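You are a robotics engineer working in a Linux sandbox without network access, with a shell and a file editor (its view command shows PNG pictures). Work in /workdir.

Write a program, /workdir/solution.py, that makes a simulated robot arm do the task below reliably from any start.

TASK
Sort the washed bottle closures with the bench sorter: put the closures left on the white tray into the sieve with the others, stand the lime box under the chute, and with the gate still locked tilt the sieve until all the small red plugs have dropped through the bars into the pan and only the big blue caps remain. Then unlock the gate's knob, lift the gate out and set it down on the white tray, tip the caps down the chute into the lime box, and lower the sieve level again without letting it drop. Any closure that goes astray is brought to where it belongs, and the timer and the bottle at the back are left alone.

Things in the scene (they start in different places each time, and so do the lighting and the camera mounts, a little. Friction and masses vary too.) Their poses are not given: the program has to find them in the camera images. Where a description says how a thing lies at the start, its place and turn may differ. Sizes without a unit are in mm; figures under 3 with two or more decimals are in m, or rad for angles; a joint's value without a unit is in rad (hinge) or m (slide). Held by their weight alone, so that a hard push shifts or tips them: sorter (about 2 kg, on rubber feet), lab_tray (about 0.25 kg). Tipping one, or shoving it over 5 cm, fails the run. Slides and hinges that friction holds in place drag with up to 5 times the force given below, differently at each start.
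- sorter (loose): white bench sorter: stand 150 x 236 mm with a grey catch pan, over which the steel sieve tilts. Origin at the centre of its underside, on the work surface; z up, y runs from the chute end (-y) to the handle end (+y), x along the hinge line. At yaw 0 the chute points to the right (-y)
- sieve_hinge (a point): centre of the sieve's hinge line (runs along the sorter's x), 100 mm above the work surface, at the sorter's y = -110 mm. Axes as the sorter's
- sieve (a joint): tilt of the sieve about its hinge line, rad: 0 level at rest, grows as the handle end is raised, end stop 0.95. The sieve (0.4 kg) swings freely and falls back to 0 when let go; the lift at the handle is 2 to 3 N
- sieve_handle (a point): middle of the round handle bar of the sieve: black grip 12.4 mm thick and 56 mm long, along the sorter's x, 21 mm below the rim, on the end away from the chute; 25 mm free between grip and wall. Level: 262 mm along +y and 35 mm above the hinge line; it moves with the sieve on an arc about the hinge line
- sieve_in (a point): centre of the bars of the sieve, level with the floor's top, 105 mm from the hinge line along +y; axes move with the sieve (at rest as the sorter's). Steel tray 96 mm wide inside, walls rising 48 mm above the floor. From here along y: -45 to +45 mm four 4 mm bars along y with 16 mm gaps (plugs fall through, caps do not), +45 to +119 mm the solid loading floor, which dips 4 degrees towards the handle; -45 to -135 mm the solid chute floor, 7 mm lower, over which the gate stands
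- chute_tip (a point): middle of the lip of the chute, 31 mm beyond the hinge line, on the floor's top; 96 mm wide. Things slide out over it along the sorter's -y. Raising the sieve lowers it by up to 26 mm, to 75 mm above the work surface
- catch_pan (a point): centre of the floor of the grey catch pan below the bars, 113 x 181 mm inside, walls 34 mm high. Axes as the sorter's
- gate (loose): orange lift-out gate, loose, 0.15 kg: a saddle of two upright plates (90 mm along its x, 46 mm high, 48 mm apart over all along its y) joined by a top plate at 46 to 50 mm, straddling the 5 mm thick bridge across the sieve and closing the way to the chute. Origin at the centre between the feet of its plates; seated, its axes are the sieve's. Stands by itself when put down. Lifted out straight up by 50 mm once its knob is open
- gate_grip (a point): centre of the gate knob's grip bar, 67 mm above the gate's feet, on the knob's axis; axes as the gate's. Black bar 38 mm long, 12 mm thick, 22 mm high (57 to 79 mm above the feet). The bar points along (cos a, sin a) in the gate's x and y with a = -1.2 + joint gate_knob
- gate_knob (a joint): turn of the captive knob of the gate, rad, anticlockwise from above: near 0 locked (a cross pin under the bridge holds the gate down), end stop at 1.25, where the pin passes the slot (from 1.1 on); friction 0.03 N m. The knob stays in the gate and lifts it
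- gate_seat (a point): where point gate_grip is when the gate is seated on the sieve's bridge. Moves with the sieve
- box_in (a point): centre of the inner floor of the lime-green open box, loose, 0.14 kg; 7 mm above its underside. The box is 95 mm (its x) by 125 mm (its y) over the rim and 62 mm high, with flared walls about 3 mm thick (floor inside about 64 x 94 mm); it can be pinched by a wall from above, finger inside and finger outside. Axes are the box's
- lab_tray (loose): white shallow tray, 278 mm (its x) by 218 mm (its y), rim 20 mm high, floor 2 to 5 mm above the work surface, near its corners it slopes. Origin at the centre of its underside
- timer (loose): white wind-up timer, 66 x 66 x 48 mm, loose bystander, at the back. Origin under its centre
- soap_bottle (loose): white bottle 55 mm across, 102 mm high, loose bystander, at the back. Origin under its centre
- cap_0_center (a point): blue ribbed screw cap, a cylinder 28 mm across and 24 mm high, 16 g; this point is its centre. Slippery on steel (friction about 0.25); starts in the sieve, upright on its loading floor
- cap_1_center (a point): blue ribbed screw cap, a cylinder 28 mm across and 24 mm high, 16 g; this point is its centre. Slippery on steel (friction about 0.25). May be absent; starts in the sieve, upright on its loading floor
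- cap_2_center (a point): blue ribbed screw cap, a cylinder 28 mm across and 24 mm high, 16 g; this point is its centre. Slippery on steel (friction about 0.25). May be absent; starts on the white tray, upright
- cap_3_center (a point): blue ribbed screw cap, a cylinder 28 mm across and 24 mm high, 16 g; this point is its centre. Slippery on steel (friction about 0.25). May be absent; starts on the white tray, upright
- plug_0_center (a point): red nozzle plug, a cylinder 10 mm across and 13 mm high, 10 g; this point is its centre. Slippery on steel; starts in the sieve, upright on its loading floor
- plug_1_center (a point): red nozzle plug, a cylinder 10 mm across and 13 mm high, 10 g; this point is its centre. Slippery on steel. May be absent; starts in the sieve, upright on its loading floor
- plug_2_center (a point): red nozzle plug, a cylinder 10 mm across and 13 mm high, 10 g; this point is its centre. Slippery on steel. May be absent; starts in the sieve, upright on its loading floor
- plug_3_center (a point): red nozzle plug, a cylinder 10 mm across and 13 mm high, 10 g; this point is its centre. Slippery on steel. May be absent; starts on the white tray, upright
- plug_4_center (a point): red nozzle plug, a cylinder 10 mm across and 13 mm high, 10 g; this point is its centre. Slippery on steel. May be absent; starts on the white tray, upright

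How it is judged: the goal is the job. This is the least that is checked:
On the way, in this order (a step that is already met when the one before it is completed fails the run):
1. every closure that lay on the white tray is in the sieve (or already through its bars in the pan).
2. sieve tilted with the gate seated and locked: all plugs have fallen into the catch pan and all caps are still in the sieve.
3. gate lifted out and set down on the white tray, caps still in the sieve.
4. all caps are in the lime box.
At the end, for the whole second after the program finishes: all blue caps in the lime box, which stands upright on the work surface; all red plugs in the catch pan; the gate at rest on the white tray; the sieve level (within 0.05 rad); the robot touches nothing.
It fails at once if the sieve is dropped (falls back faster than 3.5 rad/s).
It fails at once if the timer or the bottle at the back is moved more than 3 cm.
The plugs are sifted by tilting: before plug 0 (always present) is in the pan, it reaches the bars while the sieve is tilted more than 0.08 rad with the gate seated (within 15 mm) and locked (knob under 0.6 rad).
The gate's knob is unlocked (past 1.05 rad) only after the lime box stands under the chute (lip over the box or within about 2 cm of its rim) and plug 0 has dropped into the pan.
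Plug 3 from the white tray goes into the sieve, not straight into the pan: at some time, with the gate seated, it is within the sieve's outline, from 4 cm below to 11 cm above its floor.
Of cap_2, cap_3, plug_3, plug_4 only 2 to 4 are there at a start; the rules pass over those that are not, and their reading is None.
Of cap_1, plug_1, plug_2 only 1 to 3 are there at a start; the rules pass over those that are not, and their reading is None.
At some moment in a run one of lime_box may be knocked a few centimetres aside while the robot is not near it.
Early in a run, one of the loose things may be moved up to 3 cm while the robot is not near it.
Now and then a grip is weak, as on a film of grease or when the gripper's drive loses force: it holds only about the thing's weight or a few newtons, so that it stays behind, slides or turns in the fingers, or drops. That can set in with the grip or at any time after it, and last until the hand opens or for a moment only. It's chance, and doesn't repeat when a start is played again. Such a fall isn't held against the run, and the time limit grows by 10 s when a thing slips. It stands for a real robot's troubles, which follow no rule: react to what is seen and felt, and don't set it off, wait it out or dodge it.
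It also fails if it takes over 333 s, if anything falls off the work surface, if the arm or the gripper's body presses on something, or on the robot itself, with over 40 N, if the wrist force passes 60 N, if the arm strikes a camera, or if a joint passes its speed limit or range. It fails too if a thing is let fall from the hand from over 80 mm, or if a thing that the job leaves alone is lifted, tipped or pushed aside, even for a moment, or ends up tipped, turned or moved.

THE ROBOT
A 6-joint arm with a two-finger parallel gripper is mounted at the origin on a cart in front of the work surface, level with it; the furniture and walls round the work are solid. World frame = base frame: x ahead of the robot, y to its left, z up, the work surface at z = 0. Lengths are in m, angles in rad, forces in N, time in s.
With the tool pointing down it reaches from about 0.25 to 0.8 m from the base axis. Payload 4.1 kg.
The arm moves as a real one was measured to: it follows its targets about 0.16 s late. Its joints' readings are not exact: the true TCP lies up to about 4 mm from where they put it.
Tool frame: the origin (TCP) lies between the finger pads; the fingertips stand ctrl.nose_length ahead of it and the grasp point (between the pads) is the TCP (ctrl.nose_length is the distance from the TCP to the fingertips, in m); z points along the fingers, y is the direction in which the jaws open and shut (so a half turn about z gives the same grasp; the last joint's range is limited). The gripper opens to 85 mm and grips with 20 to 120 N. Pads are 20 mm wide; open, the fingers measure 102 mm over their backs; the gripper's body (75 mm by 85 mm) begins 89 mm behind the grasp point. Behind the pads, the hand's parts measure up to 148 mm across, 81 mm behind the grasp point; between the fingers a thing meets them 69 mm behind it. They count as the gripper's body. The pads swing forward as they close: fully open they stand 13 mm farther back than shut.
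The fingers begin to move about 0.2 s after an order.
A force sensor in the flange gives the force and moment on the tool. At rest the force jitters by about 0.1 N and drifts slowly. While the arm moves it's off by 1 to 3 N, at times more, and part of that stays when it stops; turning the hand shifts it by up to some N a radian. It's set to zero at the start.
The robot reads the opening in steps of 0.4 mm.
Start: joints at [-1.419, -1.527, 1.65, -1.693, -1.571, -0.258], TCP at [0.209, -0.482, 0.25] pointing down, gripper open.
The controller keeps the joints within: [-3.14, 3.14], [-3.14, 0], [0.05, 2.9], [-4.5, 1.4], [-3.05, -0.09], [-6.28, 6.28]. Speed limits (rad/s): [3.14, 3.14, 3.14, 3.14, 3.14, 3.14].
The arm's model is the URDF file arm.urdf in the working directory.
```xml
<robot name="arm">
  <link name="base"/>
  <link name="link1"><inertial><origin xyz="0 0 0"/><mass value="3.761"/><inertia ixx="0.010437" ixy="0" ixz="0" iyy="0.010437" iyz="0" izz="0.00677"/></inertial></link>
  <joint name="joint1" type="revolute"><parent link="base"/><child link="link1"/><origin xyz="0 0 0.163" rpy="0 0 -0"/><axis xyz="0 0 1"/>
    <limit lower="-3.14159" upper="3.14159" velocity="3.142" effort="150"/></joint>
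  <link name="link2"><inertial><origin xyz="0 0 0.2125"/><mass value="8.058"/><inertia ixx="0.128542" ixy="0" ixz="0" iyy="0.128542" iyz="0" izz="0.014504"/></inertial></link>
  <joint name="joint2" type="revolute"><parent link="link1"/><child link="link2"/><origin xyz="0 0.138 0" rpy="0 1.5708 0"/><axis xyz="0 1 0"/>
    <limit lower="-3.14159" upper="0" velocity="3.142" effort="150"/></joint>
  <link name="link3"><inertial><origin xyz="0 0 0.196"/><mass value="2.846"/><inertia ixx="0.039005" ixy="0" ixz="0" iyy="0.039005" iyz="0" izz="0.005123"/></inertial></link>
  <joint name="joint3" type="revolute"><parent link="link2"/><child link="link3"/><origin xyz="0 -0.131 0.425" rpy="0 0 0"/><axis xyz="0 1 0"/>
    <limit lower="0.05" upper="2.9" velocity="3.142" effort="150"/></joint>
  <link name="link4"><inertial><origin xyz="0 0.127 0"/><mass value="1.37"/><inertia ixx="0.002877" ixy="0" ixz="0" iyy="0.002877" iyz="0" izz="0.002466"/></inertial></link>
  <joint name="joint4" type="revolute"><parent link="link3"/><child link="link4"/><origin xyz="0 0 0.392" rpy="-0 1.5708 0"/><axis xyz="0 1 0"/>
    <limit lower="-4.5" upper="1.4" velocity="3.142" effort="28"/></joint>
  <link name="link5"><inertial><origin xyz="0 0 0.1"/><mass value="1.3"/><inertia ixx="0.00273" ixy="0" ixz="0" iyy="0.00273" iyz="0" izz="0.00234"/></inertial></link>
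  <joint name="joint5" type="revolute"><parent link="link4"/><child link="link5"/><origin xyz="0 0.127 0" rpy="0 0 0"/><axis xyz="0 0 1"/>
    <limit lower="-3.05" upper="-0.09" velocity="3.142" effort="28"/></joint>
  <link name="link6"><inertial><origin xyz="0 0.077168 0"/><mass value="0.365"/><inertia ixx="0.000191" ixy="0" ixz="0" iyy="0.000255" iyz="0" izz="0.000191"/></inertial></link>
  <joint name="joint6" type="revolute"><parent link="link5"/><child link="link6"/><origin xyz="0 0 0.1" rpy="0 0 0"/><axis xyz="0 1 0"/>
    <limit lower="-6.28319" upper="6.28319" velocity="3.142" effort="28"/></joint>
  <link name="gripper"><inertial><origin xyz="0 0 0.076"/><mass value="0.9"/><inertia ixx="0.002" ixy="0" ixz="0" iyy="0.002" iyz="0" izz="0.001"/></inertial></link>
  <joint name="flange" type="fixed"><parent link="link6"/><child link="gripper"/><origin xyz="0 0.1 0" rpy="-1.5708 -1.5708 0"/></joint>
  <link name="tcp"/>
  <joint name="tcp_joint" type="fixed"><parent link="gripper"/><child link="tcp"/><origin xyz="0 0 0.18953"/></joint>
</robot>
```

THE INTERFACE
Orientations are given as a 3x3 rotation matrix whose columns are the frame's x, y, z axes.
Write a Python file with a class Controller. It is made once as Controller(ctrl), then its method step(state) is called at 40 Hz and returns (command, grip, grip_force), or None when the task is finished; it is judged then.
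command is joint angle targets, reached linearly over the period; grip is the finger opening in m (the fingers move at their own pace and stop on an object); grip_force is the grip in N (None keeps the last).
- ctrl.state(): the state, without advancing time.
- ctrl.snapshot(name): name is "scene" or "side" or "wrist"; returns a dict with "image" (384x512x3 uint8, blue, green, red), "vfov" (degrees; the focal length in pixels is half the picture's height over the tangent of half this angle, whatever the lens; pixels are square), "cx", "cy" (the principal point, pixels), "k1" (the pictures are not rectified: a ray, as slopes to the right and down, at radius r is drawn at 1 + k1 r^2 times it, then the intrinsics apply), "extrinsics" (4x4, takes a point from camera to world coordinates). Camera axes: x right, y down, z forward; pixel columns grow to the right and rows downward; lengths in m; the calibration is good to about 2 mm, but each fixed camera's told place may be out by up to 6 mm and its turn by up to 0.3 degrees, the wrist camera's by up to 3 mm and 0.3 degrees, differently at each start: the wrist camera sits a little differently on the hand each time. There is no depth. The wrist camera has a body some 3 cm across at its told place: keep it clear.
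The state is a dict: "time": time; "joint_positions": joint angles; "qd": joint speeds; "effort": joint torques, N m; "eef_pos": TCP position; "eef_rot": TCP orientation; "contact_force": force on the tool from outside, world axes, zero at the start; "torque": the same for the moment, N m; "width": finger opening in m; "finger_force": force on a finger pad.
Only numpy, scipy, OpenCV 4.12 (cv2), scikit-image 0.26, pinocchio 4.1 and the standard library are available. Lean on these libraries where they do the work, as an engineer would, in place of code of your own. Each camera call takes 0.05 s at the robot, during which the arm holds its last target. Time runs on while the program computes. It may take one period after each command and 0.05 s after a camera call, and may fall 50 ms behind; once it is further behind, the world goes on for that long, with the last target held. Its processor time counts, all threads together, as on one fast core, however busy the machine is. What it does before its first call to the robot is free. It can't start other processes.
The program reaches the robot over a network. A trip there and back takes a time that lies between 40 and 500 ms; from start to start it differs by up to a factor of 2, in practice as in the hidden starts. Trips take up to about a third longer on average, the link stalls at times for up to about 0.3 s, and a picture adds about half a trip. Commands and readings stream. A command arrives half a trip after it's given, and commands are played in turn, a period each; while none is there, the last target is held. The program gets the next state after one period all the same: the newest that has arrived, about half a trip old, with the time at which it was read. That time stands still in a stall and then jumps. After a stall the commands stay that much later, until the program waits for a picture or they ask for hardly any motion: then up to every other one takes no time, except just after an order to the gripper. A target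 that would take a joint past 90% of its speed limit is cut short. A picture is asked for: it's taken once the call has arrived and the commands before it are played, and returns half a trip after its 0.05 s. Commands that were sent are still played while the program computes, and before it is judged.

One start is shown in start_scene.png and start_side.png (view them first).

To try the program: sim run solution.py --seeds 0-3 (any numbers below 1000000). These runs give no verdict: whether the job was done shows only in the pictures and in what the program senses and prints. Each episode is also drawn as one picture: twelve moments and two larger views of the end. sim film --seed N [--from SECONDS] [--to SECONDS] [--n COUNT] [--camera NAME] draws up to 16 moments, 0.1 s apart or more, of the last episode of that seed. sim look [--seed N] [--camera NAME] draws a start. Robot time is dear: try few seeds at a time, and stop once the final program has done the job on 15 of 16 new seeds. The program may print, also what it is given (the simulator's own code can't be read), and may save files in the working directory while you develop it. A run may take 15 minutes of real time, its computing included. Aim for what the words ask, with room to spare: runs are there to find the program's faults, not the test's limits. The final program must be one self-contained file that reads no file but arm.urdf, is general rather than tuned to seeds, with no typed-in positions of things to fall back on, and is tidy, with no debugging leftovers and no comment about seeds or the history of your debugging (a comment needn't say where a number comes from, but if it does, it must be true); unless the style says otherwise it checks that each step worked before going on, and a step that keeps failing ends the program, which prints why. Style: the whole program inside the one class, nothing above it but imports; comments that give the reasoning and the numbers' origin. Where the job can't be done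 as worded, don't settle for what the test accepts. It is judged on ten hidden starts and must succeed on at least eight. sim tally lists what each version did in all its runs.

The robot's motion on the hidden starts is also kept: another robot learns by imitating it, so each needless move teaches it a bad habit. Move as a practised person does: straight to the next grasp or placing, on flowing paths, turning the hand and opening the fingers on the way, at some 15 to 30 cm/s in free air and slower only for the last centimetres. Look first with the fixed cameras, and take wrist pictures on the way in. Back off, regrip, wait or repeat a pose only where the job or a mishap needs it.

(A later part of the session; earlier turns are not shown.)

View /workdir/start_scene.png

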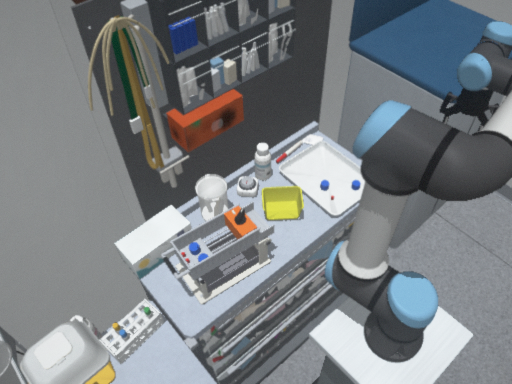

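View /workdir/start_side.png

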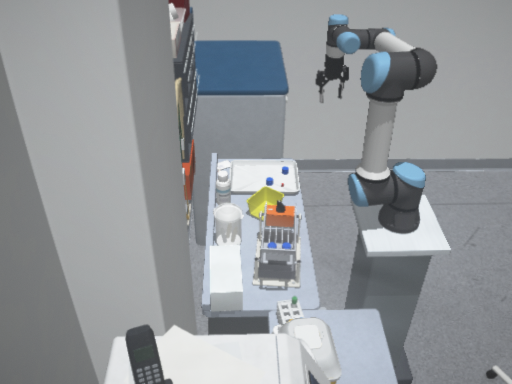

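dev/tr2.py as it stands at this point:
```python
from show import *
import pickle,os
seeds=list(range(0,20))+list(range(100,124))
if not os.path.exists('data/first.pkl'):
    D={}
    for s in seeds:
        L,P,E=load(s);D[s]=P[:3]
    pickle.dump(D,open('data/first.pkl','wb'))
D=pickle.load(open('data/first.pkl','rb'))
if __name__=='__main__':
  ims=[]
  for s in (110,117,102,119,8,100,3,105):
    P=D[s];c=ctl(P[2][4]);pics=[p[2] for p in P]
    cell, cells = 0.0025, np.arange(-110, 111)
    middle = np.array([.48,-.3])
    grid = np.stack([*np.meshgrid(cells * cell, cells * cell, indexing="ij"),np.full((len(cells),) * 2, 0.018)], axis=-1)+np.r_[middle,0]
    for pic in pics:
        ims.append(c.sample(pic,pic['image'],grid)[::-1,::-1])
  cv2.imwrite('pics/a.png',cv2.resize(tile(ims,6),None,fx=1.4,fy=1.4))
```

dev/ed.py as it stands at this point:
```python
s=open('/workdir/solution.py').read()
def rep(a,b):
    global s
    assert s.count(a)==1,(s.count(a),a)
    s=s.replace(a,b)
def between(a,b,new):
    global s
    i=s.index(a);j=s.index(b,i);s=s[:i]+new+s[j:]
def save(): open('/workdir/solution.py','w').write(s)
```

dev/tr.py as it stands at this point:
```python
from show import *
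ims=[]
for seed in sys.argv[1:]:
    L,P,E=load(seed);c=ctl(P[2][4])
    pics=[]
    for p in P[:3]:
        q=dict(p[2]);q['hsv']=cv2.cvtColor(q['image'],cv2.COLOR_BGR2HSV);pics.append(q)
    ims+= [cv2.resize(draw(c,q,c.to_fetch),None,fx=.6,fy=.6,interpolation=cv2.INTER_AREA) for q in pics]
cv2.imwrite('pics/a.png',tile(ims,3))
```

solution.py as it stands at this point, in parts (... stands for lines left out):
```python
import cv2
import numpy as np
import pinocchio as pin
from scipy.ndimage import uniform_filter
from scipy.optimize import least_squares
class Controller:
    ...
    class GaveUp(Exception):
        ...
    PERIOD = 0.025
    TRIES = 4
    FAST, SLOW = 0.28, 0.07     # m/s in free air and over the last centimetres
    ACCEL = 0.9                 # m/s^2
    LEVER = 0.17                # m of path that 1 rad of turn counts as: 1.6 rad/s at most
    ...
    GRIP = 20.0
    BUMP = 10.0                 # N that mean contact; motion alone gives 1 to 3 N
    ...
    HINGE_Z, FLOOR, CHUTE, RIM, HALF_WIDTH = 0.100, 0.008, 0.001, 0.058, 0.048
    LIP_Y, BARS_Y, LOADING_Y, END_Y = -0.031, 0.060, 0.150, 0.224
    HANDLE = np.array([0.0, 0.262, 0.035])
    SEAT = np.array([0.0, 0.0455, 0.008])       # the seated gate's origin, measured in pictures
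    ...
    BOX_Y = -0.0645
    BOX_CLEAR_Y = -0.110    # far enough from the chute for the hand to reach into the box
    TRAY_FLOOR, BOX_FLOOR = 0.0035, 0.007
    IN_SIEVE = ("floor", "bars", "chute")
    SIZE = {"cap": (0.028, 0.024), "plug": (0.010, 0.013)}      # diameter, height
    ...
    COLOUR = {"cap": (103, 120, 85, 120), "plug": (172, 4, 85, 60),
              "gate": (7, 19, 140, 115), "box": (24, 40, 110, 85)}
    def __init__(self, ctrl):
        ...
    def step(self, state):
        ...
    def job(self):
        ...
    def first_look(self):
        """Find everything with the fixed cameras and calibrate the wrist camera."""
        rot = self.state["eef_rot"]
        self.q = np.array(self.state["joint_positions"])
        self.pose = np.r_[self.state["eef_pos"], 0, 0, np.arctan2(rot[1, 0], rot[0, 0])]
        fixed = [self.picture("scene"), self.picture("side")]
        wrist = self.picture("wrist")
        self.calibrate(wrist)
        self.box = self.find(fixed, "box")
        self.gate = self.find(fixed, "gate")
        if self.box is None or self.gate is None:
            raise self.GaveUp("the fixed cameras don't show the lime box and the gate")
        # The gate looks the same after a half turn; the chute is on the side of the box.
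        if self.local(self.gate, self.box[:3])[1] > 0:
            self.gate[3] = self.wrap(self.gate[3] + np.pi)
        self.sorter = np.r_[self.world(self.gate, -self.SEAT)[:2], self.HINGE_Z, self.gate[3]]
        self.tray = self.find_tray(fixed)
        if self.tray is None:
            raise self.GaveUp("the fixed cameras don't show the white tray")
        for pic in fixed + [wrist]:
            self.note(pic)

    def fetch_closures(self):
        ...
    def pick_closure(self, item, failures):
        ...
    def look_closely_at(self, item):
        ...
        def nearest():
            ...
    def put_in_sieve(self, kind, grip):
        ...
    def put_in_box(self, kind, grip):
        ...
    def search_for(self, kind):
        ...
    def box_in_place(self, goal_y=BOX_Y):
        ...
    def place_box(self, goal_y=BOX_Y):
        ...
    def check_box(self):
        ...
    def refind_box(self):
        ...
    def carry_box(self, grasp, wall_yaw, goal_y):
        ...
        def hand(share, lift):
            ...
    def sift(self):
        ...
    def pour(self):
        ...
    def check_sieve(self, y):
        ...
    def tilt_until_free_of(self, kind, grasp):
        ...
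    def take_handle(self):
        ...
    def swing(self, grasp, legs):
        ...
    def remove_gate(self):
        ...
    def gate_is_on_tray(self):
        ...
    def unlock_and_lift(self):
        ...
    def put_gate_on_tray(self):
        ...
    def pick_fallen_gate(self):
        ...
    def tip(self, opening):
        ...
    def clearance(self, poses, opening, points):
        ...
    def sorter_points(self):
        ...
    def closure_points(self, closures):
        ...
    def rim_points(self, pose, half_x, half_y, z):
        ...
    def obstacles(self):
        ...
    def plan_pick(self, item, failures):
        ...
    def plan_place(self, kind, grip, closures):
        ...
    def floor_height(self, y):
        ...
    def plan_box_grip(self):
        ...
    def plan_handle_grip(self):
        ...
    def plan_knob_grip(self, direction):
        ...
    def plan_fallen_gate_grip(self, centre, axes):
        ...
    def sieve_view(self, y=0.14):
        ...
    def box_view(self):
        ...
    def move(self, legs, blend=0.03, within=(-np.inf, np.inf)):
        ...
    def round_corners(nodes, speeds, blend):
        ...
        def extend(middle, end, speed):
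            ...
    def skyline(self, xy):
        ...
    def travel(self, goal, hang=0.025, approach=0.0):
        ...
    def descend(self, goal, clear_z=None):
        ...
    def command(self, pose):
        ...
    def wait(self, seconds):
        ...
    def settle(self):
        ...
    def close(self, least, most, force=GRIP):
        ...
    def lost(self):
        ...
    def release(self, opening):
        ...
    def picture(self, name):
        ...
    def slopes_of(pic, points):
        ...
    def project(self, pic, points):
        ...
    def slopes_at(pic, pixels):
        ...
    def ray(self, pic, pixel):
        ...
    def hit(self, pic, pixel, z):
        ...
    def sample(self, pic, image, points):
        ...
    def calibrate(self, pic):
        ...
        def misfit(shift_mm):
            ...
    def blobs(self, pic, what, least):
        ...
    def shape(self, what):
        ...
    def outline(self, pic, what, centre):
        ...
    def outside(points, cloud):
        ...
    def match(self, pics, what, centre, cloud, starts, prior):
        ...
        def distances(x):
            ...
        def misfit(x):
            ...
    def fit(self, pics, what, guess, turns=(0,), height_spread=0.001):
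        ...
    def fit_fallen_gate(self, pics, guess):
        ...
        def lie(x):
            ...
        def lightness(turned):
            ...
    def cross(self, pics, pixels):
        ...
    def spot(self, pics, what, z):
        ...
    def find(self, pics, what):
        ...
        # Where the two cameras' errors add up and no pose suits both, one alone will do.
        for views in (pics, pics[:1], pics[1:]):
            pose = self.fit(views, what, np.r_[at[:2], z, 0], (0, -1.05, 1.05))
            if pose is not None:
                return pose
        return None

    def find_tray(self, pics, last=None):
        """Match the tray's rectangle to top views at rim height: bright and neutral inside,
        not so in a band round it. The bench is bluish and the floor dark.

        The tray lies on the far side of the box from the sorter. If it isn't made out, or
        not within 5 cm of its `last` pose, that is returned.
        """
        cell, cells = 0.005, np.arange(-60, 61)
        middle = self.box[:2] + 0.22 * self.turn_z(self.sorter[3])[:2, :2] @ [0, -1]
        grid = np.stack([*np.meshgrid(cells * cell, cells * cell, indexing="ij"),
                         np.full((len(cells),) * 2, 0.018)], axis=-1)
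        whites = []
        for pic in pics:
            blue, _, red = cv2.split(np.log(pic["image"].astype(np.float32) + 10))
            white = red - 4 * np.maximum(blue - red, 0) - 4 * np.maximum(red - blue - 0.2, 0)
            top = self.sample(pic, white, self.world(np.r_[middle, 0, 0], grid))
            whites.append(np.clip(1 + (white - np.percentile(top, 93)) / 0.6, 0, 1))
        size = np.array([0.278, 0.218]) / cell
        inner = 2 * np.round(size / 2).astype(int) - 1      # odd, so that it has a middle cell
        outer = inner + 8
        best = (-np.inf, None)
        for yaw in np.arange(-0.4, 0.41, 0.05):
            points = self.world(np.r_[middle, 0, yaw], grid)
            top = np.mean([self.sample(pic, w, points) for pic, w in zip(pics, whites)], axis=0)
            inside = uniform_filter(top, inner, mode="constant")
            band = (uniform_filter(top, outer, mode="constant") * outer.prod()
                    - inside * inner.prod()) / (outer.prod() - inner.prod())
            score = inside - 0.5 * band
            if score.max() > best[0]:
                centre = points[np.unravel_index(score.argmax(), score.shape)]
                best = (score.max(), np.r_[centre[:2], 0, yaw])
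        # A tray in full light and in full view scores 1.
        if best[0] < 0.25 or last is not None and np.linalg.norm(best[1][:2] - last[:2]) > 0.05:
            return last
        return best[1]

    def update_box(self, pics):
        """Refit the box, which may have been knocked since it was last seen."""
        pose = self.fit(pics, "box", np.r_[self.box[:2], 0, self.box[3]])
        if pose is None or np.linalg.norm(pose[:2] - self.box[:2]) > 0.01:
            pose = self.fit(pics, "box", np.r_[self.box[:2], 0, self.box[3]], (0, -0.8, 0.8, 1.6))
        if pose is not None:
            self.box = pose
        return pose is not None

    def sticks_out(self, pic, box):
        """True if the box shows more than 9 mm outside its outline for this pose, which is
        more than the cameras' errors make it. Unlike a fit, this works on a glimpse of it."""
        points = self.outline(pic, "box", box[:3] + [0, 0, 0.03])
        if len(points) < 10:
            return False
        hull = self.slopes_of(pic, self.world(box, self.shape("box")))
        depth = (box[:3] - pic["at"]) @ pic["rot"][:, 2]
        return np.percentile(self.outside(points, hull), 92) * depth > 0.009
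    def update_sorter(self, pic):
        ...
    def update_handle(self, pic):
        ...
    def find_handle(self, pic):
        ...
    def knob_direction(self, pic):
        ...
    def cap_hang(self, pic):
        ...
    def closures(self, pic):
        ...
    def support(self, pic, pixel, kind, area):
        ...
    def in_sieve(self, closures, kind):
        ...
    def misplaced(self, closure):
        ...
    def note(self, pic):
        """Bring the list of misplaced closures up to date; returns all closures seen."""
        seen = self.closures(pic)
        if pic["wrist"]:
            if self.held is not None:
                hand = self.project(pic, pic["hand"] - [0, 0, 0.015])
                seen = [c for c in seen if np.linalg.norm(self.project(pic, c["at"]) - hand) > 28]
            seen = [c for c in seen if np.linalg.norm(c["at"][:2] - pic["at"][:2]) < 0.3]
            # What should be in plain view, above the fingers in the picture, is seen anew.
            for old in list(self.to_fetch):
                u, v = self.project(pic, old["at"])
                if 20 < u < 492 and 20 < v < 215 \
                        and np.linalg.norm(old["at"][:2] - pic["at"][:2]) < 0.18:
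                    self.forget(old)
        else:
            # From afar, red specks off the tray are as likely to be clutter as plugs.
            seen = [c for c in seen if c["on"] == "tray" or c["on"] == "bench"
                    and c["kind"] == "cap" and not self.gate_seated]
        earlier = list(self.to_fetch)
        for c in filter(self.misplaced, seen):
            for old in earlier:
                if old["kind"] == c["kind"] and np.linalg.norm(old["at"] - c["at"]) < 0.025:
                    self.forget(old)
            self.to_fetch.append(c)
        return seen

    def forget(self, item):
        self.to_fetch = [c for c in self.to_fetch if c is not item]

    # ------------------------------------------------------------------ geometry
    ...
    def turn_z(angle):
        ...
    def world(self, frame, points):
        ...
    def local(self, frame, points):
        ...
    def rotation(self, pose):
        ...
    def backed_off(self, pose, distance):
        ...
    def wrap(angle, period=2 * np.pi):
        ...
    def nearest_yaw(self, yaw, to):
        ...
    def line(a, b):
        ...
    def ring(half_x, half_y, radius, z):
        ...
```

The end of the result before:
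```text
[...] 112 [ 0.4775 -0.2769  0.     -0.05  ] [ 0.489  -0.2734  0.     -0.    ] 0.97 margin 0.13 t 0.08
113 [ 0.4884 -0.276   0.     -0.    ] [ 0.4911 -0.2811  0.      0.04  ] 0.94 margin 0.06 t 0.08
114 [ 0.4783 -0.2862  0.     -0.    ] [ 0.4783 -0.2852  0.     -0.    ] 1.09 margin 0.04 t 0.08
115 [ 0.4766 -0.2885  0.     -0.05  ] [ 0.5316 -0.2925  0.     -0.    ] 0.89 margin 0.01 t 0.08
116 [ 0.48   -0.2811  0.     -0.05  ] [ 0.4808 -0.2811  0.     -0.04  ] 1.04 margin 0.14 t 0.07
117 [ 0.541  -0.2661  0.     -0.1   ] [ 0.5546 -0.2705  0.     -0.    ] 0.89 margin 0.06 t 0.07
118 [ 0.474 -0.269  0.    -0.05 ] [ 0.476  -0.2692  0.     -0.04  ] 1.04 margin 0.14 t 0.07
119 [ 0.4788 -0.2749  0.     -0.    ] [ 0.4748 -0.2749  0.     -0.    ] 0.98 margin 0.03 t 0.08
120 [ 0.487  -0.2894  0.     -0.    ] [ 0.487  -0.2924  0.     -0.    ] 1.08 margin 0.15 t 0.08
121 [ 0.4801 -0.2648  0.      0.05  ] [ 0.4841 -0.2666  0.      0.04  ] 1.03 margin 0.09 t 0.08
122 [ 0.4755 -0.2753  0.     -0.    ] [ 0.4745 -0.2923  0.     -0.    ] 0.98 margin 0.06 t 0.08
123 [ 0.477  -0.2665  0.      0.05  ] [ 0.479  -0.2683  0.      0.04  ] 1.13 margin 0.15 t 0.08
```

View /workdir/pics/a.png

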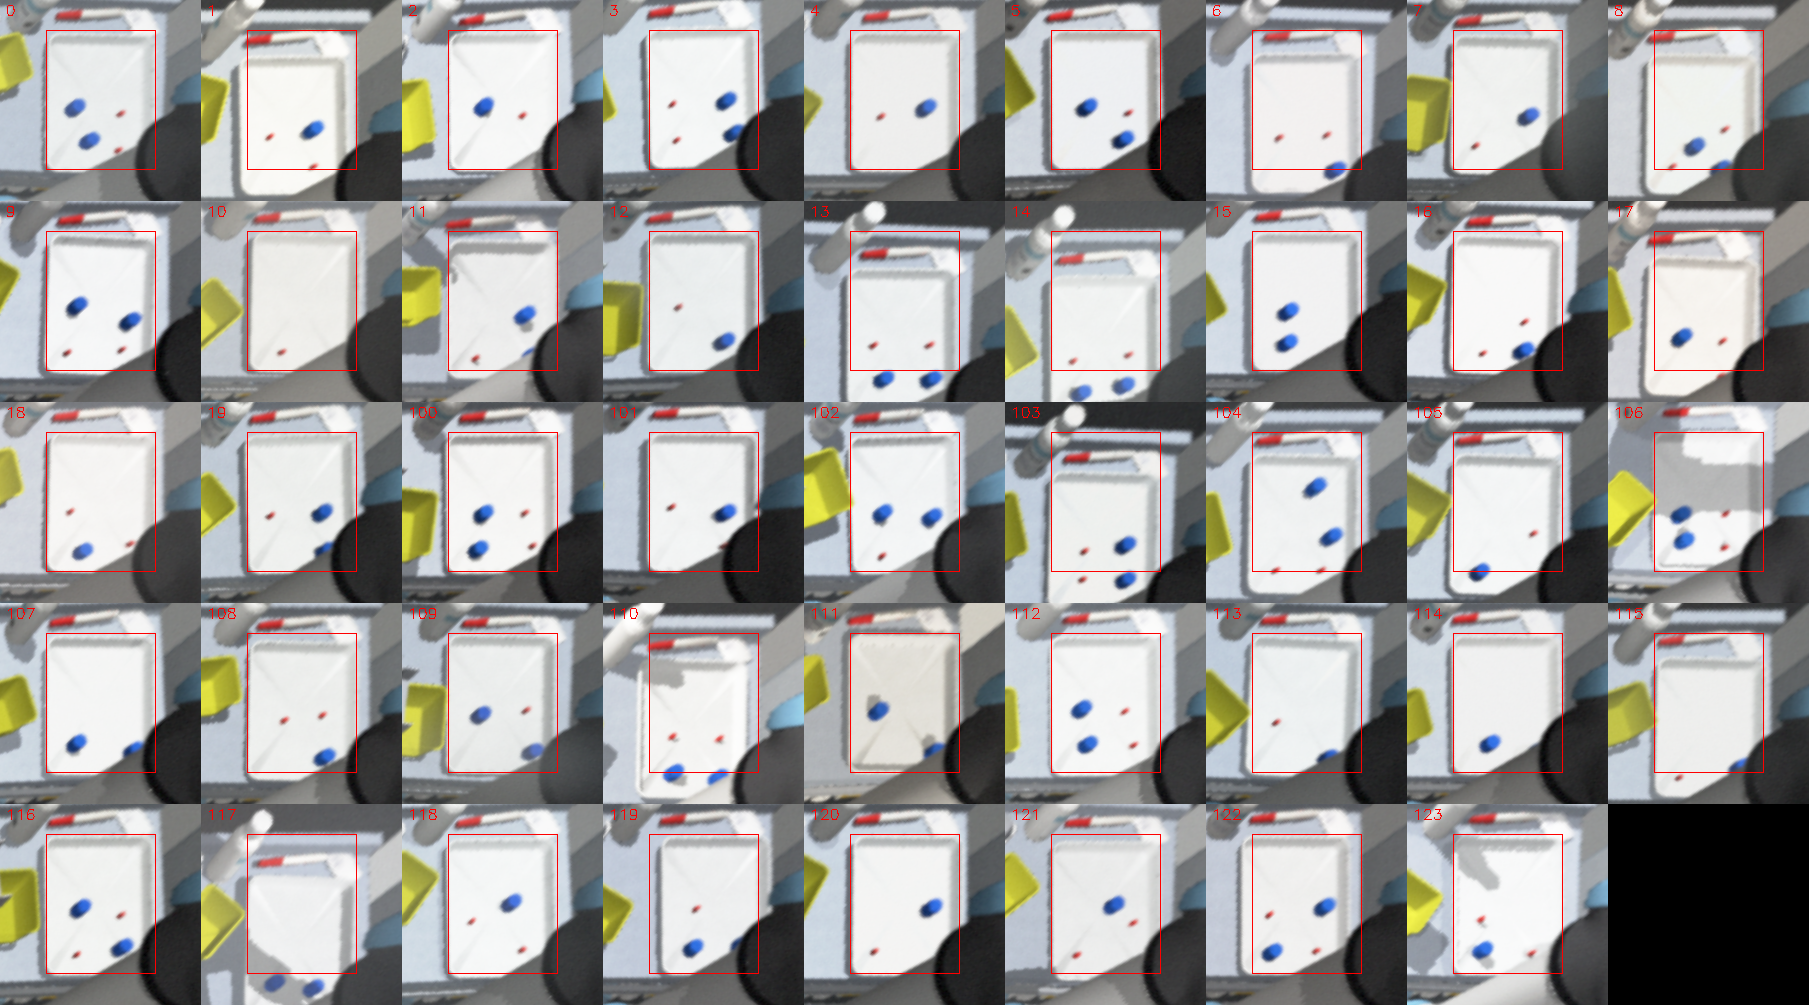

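```bash
cd /workdir && cat > dev/tr3.py <<'E'
from tr2 import *
from scipy.ndimage import uniform_filter, maximum_filter
def find_tray(self, pics, wa=1,k=.25,wm=1,mf=1):
    cell, cells = 0.004, np.arange(-70, 71)
    middle = self.box[:2] + 0.22 * self.turn_z(self.sorter[3])[:2, :2] @ [0, -1]
    grid = np.stack([*np.meshgrid(cells * cell, cells * cell, indexing="ij"),np.full((len(cells),) * 2, 0.018)], axis=-1)
    whites = []
    for pic in pics:
        blue, _, red = cv2.split(np.log(pic["image"].astype(np.float32) + 10))
        white = red - 4 * np.maximum(blue - red, 0) - 4 * np.maximum(red - blue - 0.2, 0)
        top = self.sample(pic, white, self.world(np.r_[middle, 0, 0], grid))
        whites.append(white - np.percentile(top, 93))
    half=np.round(np.array([0.139, 0.109]) / cell).astype(int)
    best = (-np.inf, None);S=[]
    for yaw in np.arange(-0.4, 0.41, 0.04):
        points = self.world(np.r_[middle, 0, yaw], grid)
        tops=np.array([self.sample(pic, w, points) for pic, w in zip(pics, whites)])
        score=wa*uniform_filter(np.clip(1+tops[:2]/.6,0,1).mean(0),2*half-1,mode='constant')
        sides=[]
        for axis in (0,1):
            rise=np.tanh((np.roll(tops,-1,axis+1)-np.roll(tops,1,axis+1))/k)
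            rise=uniform_filter(rise,np.r_[1,np.roll([1,2*half[1-axis]-7],axis)])
            for sg in (1,-1):
                e=maximum_filter(sg*rise,np.r_[1,np.roll([int(mf),1],axis)]).mean(0)
                sides.append(np.roll(e,sg*half[axis],axis))
        score=score+wm*np.min(sides,0)+(1-wm)*np.mean(sides,0)
        S.append(score)
        if score.max() > best[0]:
            centre = points[np.unravel_index(score.argmax(), score.shape)]
            best = (score.max(), np.r_[centre[:2], 0, yaw])
    second=-9
    for sc,yaw in zip(S,np.arange(-0.4, 0.41, 0.04)):
        points = self.world(np.r_[middle, 0, yaw], grid)
        second=max(second,sc[np.linalg.norm(points[...,:2]-best[1][:2],axis=-1)>.025].max())
    return best,second
if __name__=='__main__':
 import itertools
 for n,wa,k,wm,mf in itertools.product((2,),(.5,1.5),(.15,.4),(.5,1),(1,3)):
  M=[];bad=[];X=[]
  for s,P in D.items():
    c=ctl(P[2][4]);pics=[p[2] for p in P];old=c.tray
    (sc,tr),sec=find_tray(c,pics[:n],wa,k,wm,mf)
    ok=abs(tr[0]-.481)<.02 and abs(tr[1]-old[1])<.02
    if not ok: bad.append(s)
    M.append((sc-sec)*(1 if ok else -1));X.append(sc)
  print(n,wa,k,wm,mf,bad,np.sort(M)[:5],np.median(M),min(X))
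E
python dev/tr3.py
```

```text
2 0.5 0.15 0.5 1 [6, 13, 17, 102, 103, 104, 105] [-0.1285 -0.1284 -0.0701 -0.0582 -0.0396] 0.1581353 0.72663856
2 0.5 0.15 0.5 3 [2, 14, 110] [-0.0151 -0.0147 -0.0032  0.0125  0.0154] 0.20694143 0.8761193
2 0.5 0.15 1 1 [6, 13, 102, 103, 105, 110] [-0.1963 -0.0561 -0.0442 -0.043  -0.0238] 0.15330401 0.6873355
2 0.5 0.15 1 3 [2, 14] [-0.0829 -0.002   0.0051  0.0125  0.0134] 0.24355882 0.8112129
2 0.5 0.4 0.5 1 [6, 8, 13, 17, 102, 103, 104, 105, 110] [-0.1429 -0.0677 -0.0652 -0.0583 -0.0361] 0.096814156 0.6159763
2 0.5 0.4 0.5 3 [8, 14, 110] [-0.0883 -0.0562 -0.0196  0.0033  0.0105] 0.11752492 0.7123394
2 0.5 0.4 1 1 [6, 8, 13, 17, 102, 103, 104, 105, 110, 117] [-0.1114 -0.085  -0.0683 -0.0558 -0.0538] 0.07484794 0.59434223
2 0.5 0.4 1 3 [8, 13, 14, 105, 110] [-0.0696 -0.0661 -0.0557 -0.0308 -0.0008] 0.12747419 0.6631551
2 1.5 0.15 0.5 1 [6, 8, 13, 17, 102, 104, 105] [-0.1207 -0.0468 -0.0323 -0.0173 -0.0131] 0.1904543 1.472357
2 1.5 0.15 0.5 3 [14, 110] [-0.0442 -0.0106  0.0056  0.0064  0.0229] 0.24252665 1.6295617
2 1.5 0.15 1 1 [13, 102, 105, 110] [-0.1329 -0.0561 -0.051  -0.0138  0.016 ] 0.19097275 1.4482005
2 1.5 0.15 1 3 [14] [-0.1042  0.0064  0.0104  0.0244  0.0325] 0.2836033 1.565333
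2 1.5 0.4 0.5 1 [6, 8, 17, 105, 110] [-0.1197 -0.0692 -0.0567 -0.0157 -0.0069] 0.15269512 1.3454381
2 1.5 0.4 0.5 3 [8, 14, 110] [-0.0863 -0.0786 -0.0501  0.0075  0.0226] 0.15939212 1.4666986
2 1.5 0.4 1 1 [6, 8, 17, 102, 105, 110] [-0.1212 -0.0759 -0.0499 -0.0492 -0.0194] 0.12025124 1.2990873
2 1.5 0.4 1 3 [8, 14, 110] [-0.1325 -0.0809 -0.06    0.0008  0.0074] 0.175847 1.4172752
```

```bash
cd /workdir && cat > dev/tr3.py <<'E'
from tr2 import *
from scipy.ndimage import uniform_filter, maximum_filter
def find_tray(self, pics, span=.6,wb=.5,fill=1,we=0,k=.15):
    cell, cells = 0.005, np.arange(-60, 61)
    middle = self.box[:2] + 0.22 * self.turn_z(self.sorter[3])[:2, :2] @ [0, -1]
    grid = np.stack([*np.meshgrid(cells * cell, cells * cell, indexing="ij"),np.full((len(cells),) * 2, 0.018)], axis=-1)
    whites = []
    for pic in pics:
        blue, _, red = cv2.split(np.log(pic["image"].astype(np.float32) + 10))
        white = red - 4 * np.maximum(blue - red, 0) - 4 * np.maximum(red - blue - 0.2, 0)
        top = self.sample(pic, white, self.world(np.r_[middle, 0, 0], grid))
        white=white - np.percentile(top, 93)
        if fill:
            m=np.zeros(white.shape,np.uint8)
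            for p in self.blobs(pic,'cap',20):
                if len(p)<(300 if not pic['wrist'] else 3000): m[p[:,1],p[:,0]]=1
            white[cv2.dilate(m,np.ones((5,5),np.uint8))>0]=0
        if pic['wrist']:
            white[[0,-1]]=white[:,[0,-1]]=np.nan
        whites.append(white)
    size = np.array([0.278, 0.218]) / cell
    inner = 2 * np.round(size / 2).astype(int) - 1 ;half=(inner+1)//2
    outer = inner + 8
    best = (-np.inf, None);S=[];Y=np.arange(-0.4, 0.41, 0.05)
    for yaw in Y:
        points = self.world(np.r_[middle, 0, yaw], grid)
        tops=np.array([self.sample(pic, w, points) for pic, w in zip(pics, whites)])
        top=np.nanmean(np.clip(1+tops/span,0,1),0)
        inside = uniform_filter(top, inner, mode="constant")
        band = (uniform_filter(top, outer, mode="constant") * outer.prod()- inside * inner.prod()) / (outer.prod() - inner.prod())
        score = inside - wb * band
        sides=[]
        if we:
          for axis in (0,1):
            rise=np.nanmean(np.tanh((np.roll(tops,-1,axis+1)-np.roll(tops,1,axis+1))/k),0)
            rise=uniform_filter(rise,np.roll([1,2*half[1-axis]-7],axis))
            for sg in (1,-1):
                e=maximum_filter(sg*rise,np.roll([3,1],axis))
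                sides.append(np.roll(e,sg*half[axis],axis))
          score=score+we*np.min(sides,0)
        S.append(score)
        if score.max() > best[0]:
            centre = points[np.unravel_index(score.argmax(), score.shape)]
            best = (score.max(), np.r_[centre[:2], 0, yaw])
    second=-9
    for sc,yaw in zip(S,Y):
        points = self.world(np.r_[middle, 0, yaw], grid)
        second=max(second,sc[np.linalg.norm(points[...,:2]-best[1][:2],axis=-1)>.035].max())
    return best,second
if __name__=='__main__':
 import itertools
 for n,span,wb,fill,we in itertools.product((2,3),(.6,1.),(.5,1),(0,1),(0,.3)):
  M=[];bad=[];X=[]
  for s,P in D.items():
    c=ctl(P[2][4]);pics=[p[2] for p in P];old=c.tray
    (sc,tr),sec=find_tray(c,pics[:n],span,wb,fill,we)
    ok=abs(tr[0]-.481)<.02 and abs(tr[1]-old[1])<.02
    if not ok: bad.append(s)
    M.append((sc-sec)*(1 if ok else -1));X.append(sc)
  print(n,span,wb,fill,we,bad,np.sort(M)[:5],'%.2f %.2f'%(np.median(M),min(X)))
E
python dev/tr3.py
```

```text
2 0.6 0.5 0 0 [8, 14, 110, 117] [-0.0273 -0.0258 -0.0249 -0.0062  0.031 ] 0.06 0.55
2 0.6 0.5 0 0.3 [14, 110, 117] [-0.0532 -0.0192 -0.0087  0.0113  0.0389] 0.12 0.72
2 0.6 0.5 1 0 [8] [-0.0062  0.0323  0.0364  0.0376  0.042 ] 0.09 0.62
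2 0.6 0.5 1 0.3 [] [0.0113 0.0422 0.069  0.0852 0.0883] 0.19 0.77
2 0.6 1 0 0 [14, 110, 117] [-0.0448 -0.039  -0.0226  0.0049  0.0471] 0.09 0.44
2 0.6 1 0 0.3 [14, 110, 117] [-0.0463 -0.0436 -0.0193  0.0288  0.0431] 0.15 0.57
2 0.6 1 1 0 [110] [-0.03    0.0049  0.0585  0.0653  0.0728] 0.14 0.45
2 0.6 1 1 0.3 [] [0.0288 0.0875 0.1045 0.1092 0.1132] 0.25 0.59
2 1.0 0.5 0 0 [8, 14, 110, 111, 114, 117] [-0.0439 -0.0404 -0.0398 -0.0194 -0.0054] 0.03 0.56
2 1.0 0.5 0 0.3 [8, 14, 110, 117] [-0.0627 -0.0527 -0.0329 -0.0063  0.0051] 0.09 0.70
2 1.0 0.5 1 0 [8, 110] [-0.0305 -0.0289  0.0079  0.0224  0.0224] 0.05 0.60
2 1.0 0.5 1 0.3 [8] [-0.0131  0.0292  0.0511  0.0614  0.0668] 0.16 0.71
2 1.0 1 0 0 [8, 14, 110, 111, 117] [-0.0621 -0.0568 -0.0464 -0.0151 -0.0084] 0.04 0.36
2 1.0 1 0 0.3 [8, 14, 110, 117] [-0.0945 -0.0661 -0.0472 -0.0049  0.0039] 0.11 0.46
2 1.0 1 1 0 [8, 110] [-0.0325 -0.0305  0.0222  0.0359  0.0499] 0.09 0.33
2 1.0 1 1 0.3 [8] [-0.0092  0.055   0.0824  0.0841  0.0873] 0.19 0.45
3 0.6 0.5 0 0 [14, 110, 117] [-0.0137 -0.0092 -0.0068  0.0161  0.0428] 0.08 0.58
3 0.6 0.5 0 0.3 [110, 117] [-0.0573 -0.036   0.0426  0.0502  0.0594] 0.15 0.73
3 0.6 0.5 1 0 [110] [-0.0552  0.0261  0.0265  0.0467  0.0514] 0.10 0.63
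3 0.6 0.5 1 0.3 [] [0.0598 0.0637 0.0998 0.1156 0.1162] 0.20 0.73
3 0.6 1 0 0 [110, 117] [-0.0227 -0.0183  0.0037  0.0165  0.0502] 0.11 0.45
3 0.6 1 0 0.3 [110, 117] [-0.0625 -0.0464  0.0526  0.0653  0.082 ] 0.19 0.58
3 0.6 1 1 0 [110] [-0.0816  0.0333  0.0542  0.0821  0.0891] 0.15 0.48
3 0.6 1 1 0.3 [110] [-0.1203  0.0727  0.0875  0.1532  0.1539] 0.25 0.57
3 1.0 0.5 0 0 [8, 14, 110, 111, 117] [-0.0264 -0.0234 -0.0196 -0.0022 -0.0004] 0.05 0.58
3 1.0 0.5 0 0.3 [110, 117] [-0.0772 -0.0469  0.0266  0.0316  0.0334] 0.13 0.71
3 1.0 0.5 1 0 [110] [-0.0428  0.0083  0.0233  0.033   0.0361] 0.07 0.62
3 1.0 0.5 1 0.3 [] [0.0473 0.0607 0.0782 0.0915 0.0941] 0.17 0.70
3 1.0 1 0 0 [14, 110, 111, 117] [-0.0388 -0.0355 -0.0151 -0.0145  0.0011] 0.07 0.34
3 1.0 1 0 0.3 [110, 117] [-0.0925 -0.0589  0.0346  0.0434  0.0505] 0.15 0.45
3 1.0 1 1 0 [110] [-0.0674  0.0174  0.0512  0.0522  0.0591] 0.11 0.36
3 1.0 1 1 0.3 [110] [-0.1094  0.0584  0.0867  0.1051  0.1204] 0.21 0.46
```

```bash
cd /workdir && cat > dev/e11.py <<'E'
from ed import *
between('    def find_tray(self','    def update_box(self','''    def find_tray(self, pics, last=None):
        """Match the tray's rectangle to top views at rim height: bright and neutral inside,
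        not so in a band round it, and with an edge along all four sides. The bench is bluish
        and the floor dark, but the brush behind the tray is as white as it is.

        The tray lies on the far side of the box from the sorter. If it isn't made out, or
        not within 5 cm of its `last` pose, that is returned.
        """
        cell, cells = 0.005, np.arange(-60, 61)
        middle = self.box[:2] + 0.22 * self.turn_z(self.sorter[3])[:2, :2] @ [0, -1]
        grid = np.stack([*np.meshgrid(cells * cell, cells * cell, indexing="ij"),
                         np.full((len(cells),) * 2, 0.018)], axis=-1)
        whites = []
        for pic in pics:
            blue, _, red = cv2.split(np.log(pic["image"].astype(np.float32) + 10))
            white = red - 4 * np.maximum(blue - red, 0) - 4 * np.maximum(red - blue - 0.2, 0)
            white -= np.percentile(self.sample(pic, white, grid + np.r_[middle, 0]), 93)
            caps = np.zeros(white.shape, np.uint8)      # they count as the tray under them
            for patch in self.blobs(pic, "cap", 20):
                caps[patch[:, 1], patch[:, 0]] = len(patch) < 300
            white[cv2.dilate(caps, np.ones((5, 5), np.uint8)) > 0] = 0
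            whites.append(white)
        half = np.round(np.array([0.139, 0.109]) / cell).astype(int)
        inner, outer = 2 * half - 1, 2 * half + 7       # odd, so that there is a middle cell
        best = (-np.inf, None)
        for yaw in np.arange(-0.4, 0.41, 0.05):
            points = self.world(np.r_[middle, 0, yaw], grid)
            tops = np.array([self.sample(pic, w, points) for pic, w in zip(pics, whites)])
            top = np.clip(1 + tops / 0.6, 0, 1).mean(0)
            inside = uniform_filter(top, inner, mode="constant")
            band = (uniform_filter(top, outer, mode="constant") * outer.prod()
                    - inside * inner.prod()) / (outer.prod() - inner.prod())
            sides = []
            for axis in (0, 1):
                rise = np.roll(tops, -1, axis + 1) - np.roll(tops, 1, axis + 1)
                rise = uniform_filter(np.tanh(rise / 0.15).mean(0),
                                      np.roll([1, inner[1 - axis] - 6], axis))
                sides += [np.roll(maximum_filter1d(sign * rise, 3, axis), sign * half[axis], axis)
                          for sign in (-1, 1)]
            score = inside - band + 0.3 * np.min(sides, axis=0)
            if score.max() > best[0]:
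                centre = points[np.unravel_index(score.argmax(), score.shape)]
                best = (score.max(), np.r_[centre[:2], 0, yaw])
        # A tray in full light and in full view scores 1.3.
        if best[0] < 0.25 or last is not None and np.linalg.norm(best[1][:2] - last[:2]) > 0.05:
            return last
        return best[1]

''')
rep('import uniform_filter','import maximum_filter1d, uniform_filter')
rep('''        earlier = list(self.to_fetch)
        for c in filter(self.misplaced, seen):
            for old in earlier:
                if old["kind"] == c["kind"] and np.linalg.norm(old["at"] - c["at"]) < 0.025:
                    self.forget(old)
            self.to_fetch.append(c)
        return seen
''','''        earlier = list(self.to_fetch)
        for c in filter(self.misplaced, seen):
            # It replaces an earlier sighting, which is least sure along its line of sight.
            alike = [old for old in earlier if old["kind"] == c["kind"]]
            sights = [old["at"] - old["seen_from"] for old in alike]
            off = [np.linalg.norm(np.cross(c["at"] - old["at"], sight)) / np.linalg.norm(sight)
                   for old, sight in zip(alike, sights)]
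            if off and min(off) < 0.025:
                self.forget(alike[np.argmin(off)])
            self.to_fetch.append(c)
        return seen
''')
rep('''        for pic in fixed + [wrist]:
            self.note(pic)''','''        for pic in fixed[::-1] + [wrist]:       # the steeper the view, the better the place
            self.note(pic)''')
save()
E
python dev/e11.py; cat > dev/tr4.py <<'E'
from tr2 import *
ims=[]
for s,P in D.items():
    c=ctl(P[2][4]);pics=[p[2] for p in P];old=c.tray;n0=len(c.to_fetch)
    t=time.process_time();tr=c.tray=c.find_tray(pics[:2]);t=time.process_time()-t
    c.to_fetch=[];c.out_of_reach=[]
    for p in (pics[1],pics[0],pics[2]): c.note(p)
    print(s,tr,n0,len(c.to_fetch),{x['on'] for x in c.to_fetch},'%.2f'%t)
    cell, cells = 0.002, np.arange(-100, 101)
    grid = np.stack([*np.meshgrid(cells * cell, cells * cell, indexing="ij"),np.full((len(cells),) * 2, 0.018)], axis=-1)
    im=np.minimum(*[c.sample(q,q['image'],c.world(tr,grid))[::-1,::-1] for q in pics[:2]])//2+c.sample(pics[1],pics[1]['image'],c.world(tr,grid))[::-1,::-1]//2;im=im.copy();cv2.rectangle(im,(100-54,100-70),(100+55,100+69),(0,0,255));cv2.putText(im,str(s),(5,15),0,.5,(0,0,255));ims.append(im)
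    for x in c.to_fetch:
        l=c.local(tr,x['at']);cv2.circle(im,(int(100-l[1]/cell),int(100-l[0]/cell)),9,(0,160,0))
cv2.imwrite('pics/a.png',tile(ims,9))
E
python dev/tr4.py
```

View /workdir/pics/a.png

```text
0 [ 0.4747 -0.2717  0.     -0.    ] 4 4 {'tray'} 0.07
1 [ 0.4698 -0.2781  0.     -0.    ] 3 3 {'tray'} 0.06
2 [ 0.4884 -0.2517  0.      0.05  ] 2 2 {'tray'} 0.06
3 [ 0.4708 -0.2883  0.     -0.05  ] 4 4 {'tray'} 0.06
4 [ 0.4802 -0.2626  0.     -0.    ] 2 2 {'tray'} 0.05
5 [ 0.4755 -0.293   0.     -0.05  ] 3 3 {'tray'} 0.06
6 [ 0.4771 -0.2696  0.     -0.    ] 3 3 {'tray'} 0.06
7 [ 0.4769 -0.2791  0.     -0.05  ] 2 2 {'tray'} 0.06
8 [ 0.4666 -0.3011  0.     -0.05  ] 5 4 {'tray'} 0.06
9 [ 0.4817 -0.2556  0.     -0.05  ] 4 4 {'tray'} 0.06
10 [ 0.4818 -0.2759  0.     -0.    ] 2 2 {'tray'} 0.07
11 [ 0.4848 -0.2968  0.     -0.    ] 3 3 {'tray'} 0.06
12 [ 0.4807 -0.2914  0.     -0.    ] 2 2 {'tray'} 0.06
13 [ 0.4704 -0.2715  0.     -0.    ] 4 4 {'tray'} 0.06
14 [ 0.4865 -0.2741  0.     -0.    ] 4 4 {'tray'} 0.06
15 [ 0.4746 -0.2804  0.     -0.    ] 3 3 {'tray'} 0.06
16 [ 0.4881 -0.2595  0.     -0.    ] 3 3 {'tray'} 0.06
17 [ 0.4684 -0.2938  0.     -0.05  ] 3 3 {'tray'} 0.06
18 [ 0.4743 -0.2802  0.     -0.05  ] 3 3 {'tray'} 0.06
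19 [ 0.4804 -0.2767  0.     -0.    ] 3 3 {'tray'} 0.07
100 [ 0.4804 -0.2758  0.     -0.    ] 4 4 {'tray'} 0.06
101 [ 0.4827 -0.2915  0.      0.05  ] 3 3 {'tray'} 0.06
102 [ 0.4769 -0.283   0.      0.05  ] 5 3 {'tray'} 0.06
103 [ 0.4736 -0.2695  0.     -0.    ] 4 4 {'tray'} 0.06
104 [ 0.4676 -0.2793  0.     -0.05  ] 4 4 {'tray'} 0.06
105 [ 0.4736 -0.2872  0.     -0.05  ] 2 2 {'tray'} 0.06
106 [ 0.48   -0.2835  0.      0.05  ] 4 4 {'tray'} 0.06
107 [ 0.4865 -0.2819  0.     -0.    ] 2 2 {'tray'} 0.06
108 [ 0.4735 -0.2709  0.     -0.    ] 3 3 {'tray'} 0.06
109 [ 0.4764 -0.2593  0.     -0.    ] 3 3 {'tray'} 0.06
110 [ 0.4744 -0.2983  0.     -0.    ] 7 4 {'tray'} 0.06
111 [ 0.4831 -0.2893  0.     -0.05  ] 2 2 {'tray'} 0.07
112 [ 0.4725 -0.2766  0.     -0.05  ] 4 4 {'tray'} 0.07
113 [ 0.4884 -0.276   0.     -0.    ] 2 2 {'tray'} 0.07
114 [ 0.4783 -0.2862  0.     -0.    ] 2 2 {'tray'} 0.07
115 [ 0.4776 -0.2886  0.     -0.1   ] 2 2 {'tray'} 0.06
116 [ 0.479  -0.2813  0.     -0.    ] 4 4 {'tray'} 0.06
117 [ 0.4754 -0.2615  0.     -0.05  ] 3 2 {'tray'} 0.08
118 [ 0.474 -0.269  0.    -0.05 ] 3 3 {'tray'} 0.06
119 [ 0.4738 -0.2749  0.     -0.    ] 4 3 {'tray'} 0.07
120 [ 0.487  -0.2944  0.     -0.    ] 2 2 {'tray'} 0.06
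121 [ 0.4751 -0.2651  0.      0.05  ] 3 3 {'tray'} 0.06
122 [ 0.4755 -0.2853  0.     -0.    ] 4 4 {'tray'} 0.06
123 [ 0.477  -0.2665  0.      0.05  ] 3 3 {'tray'} 0.06
```

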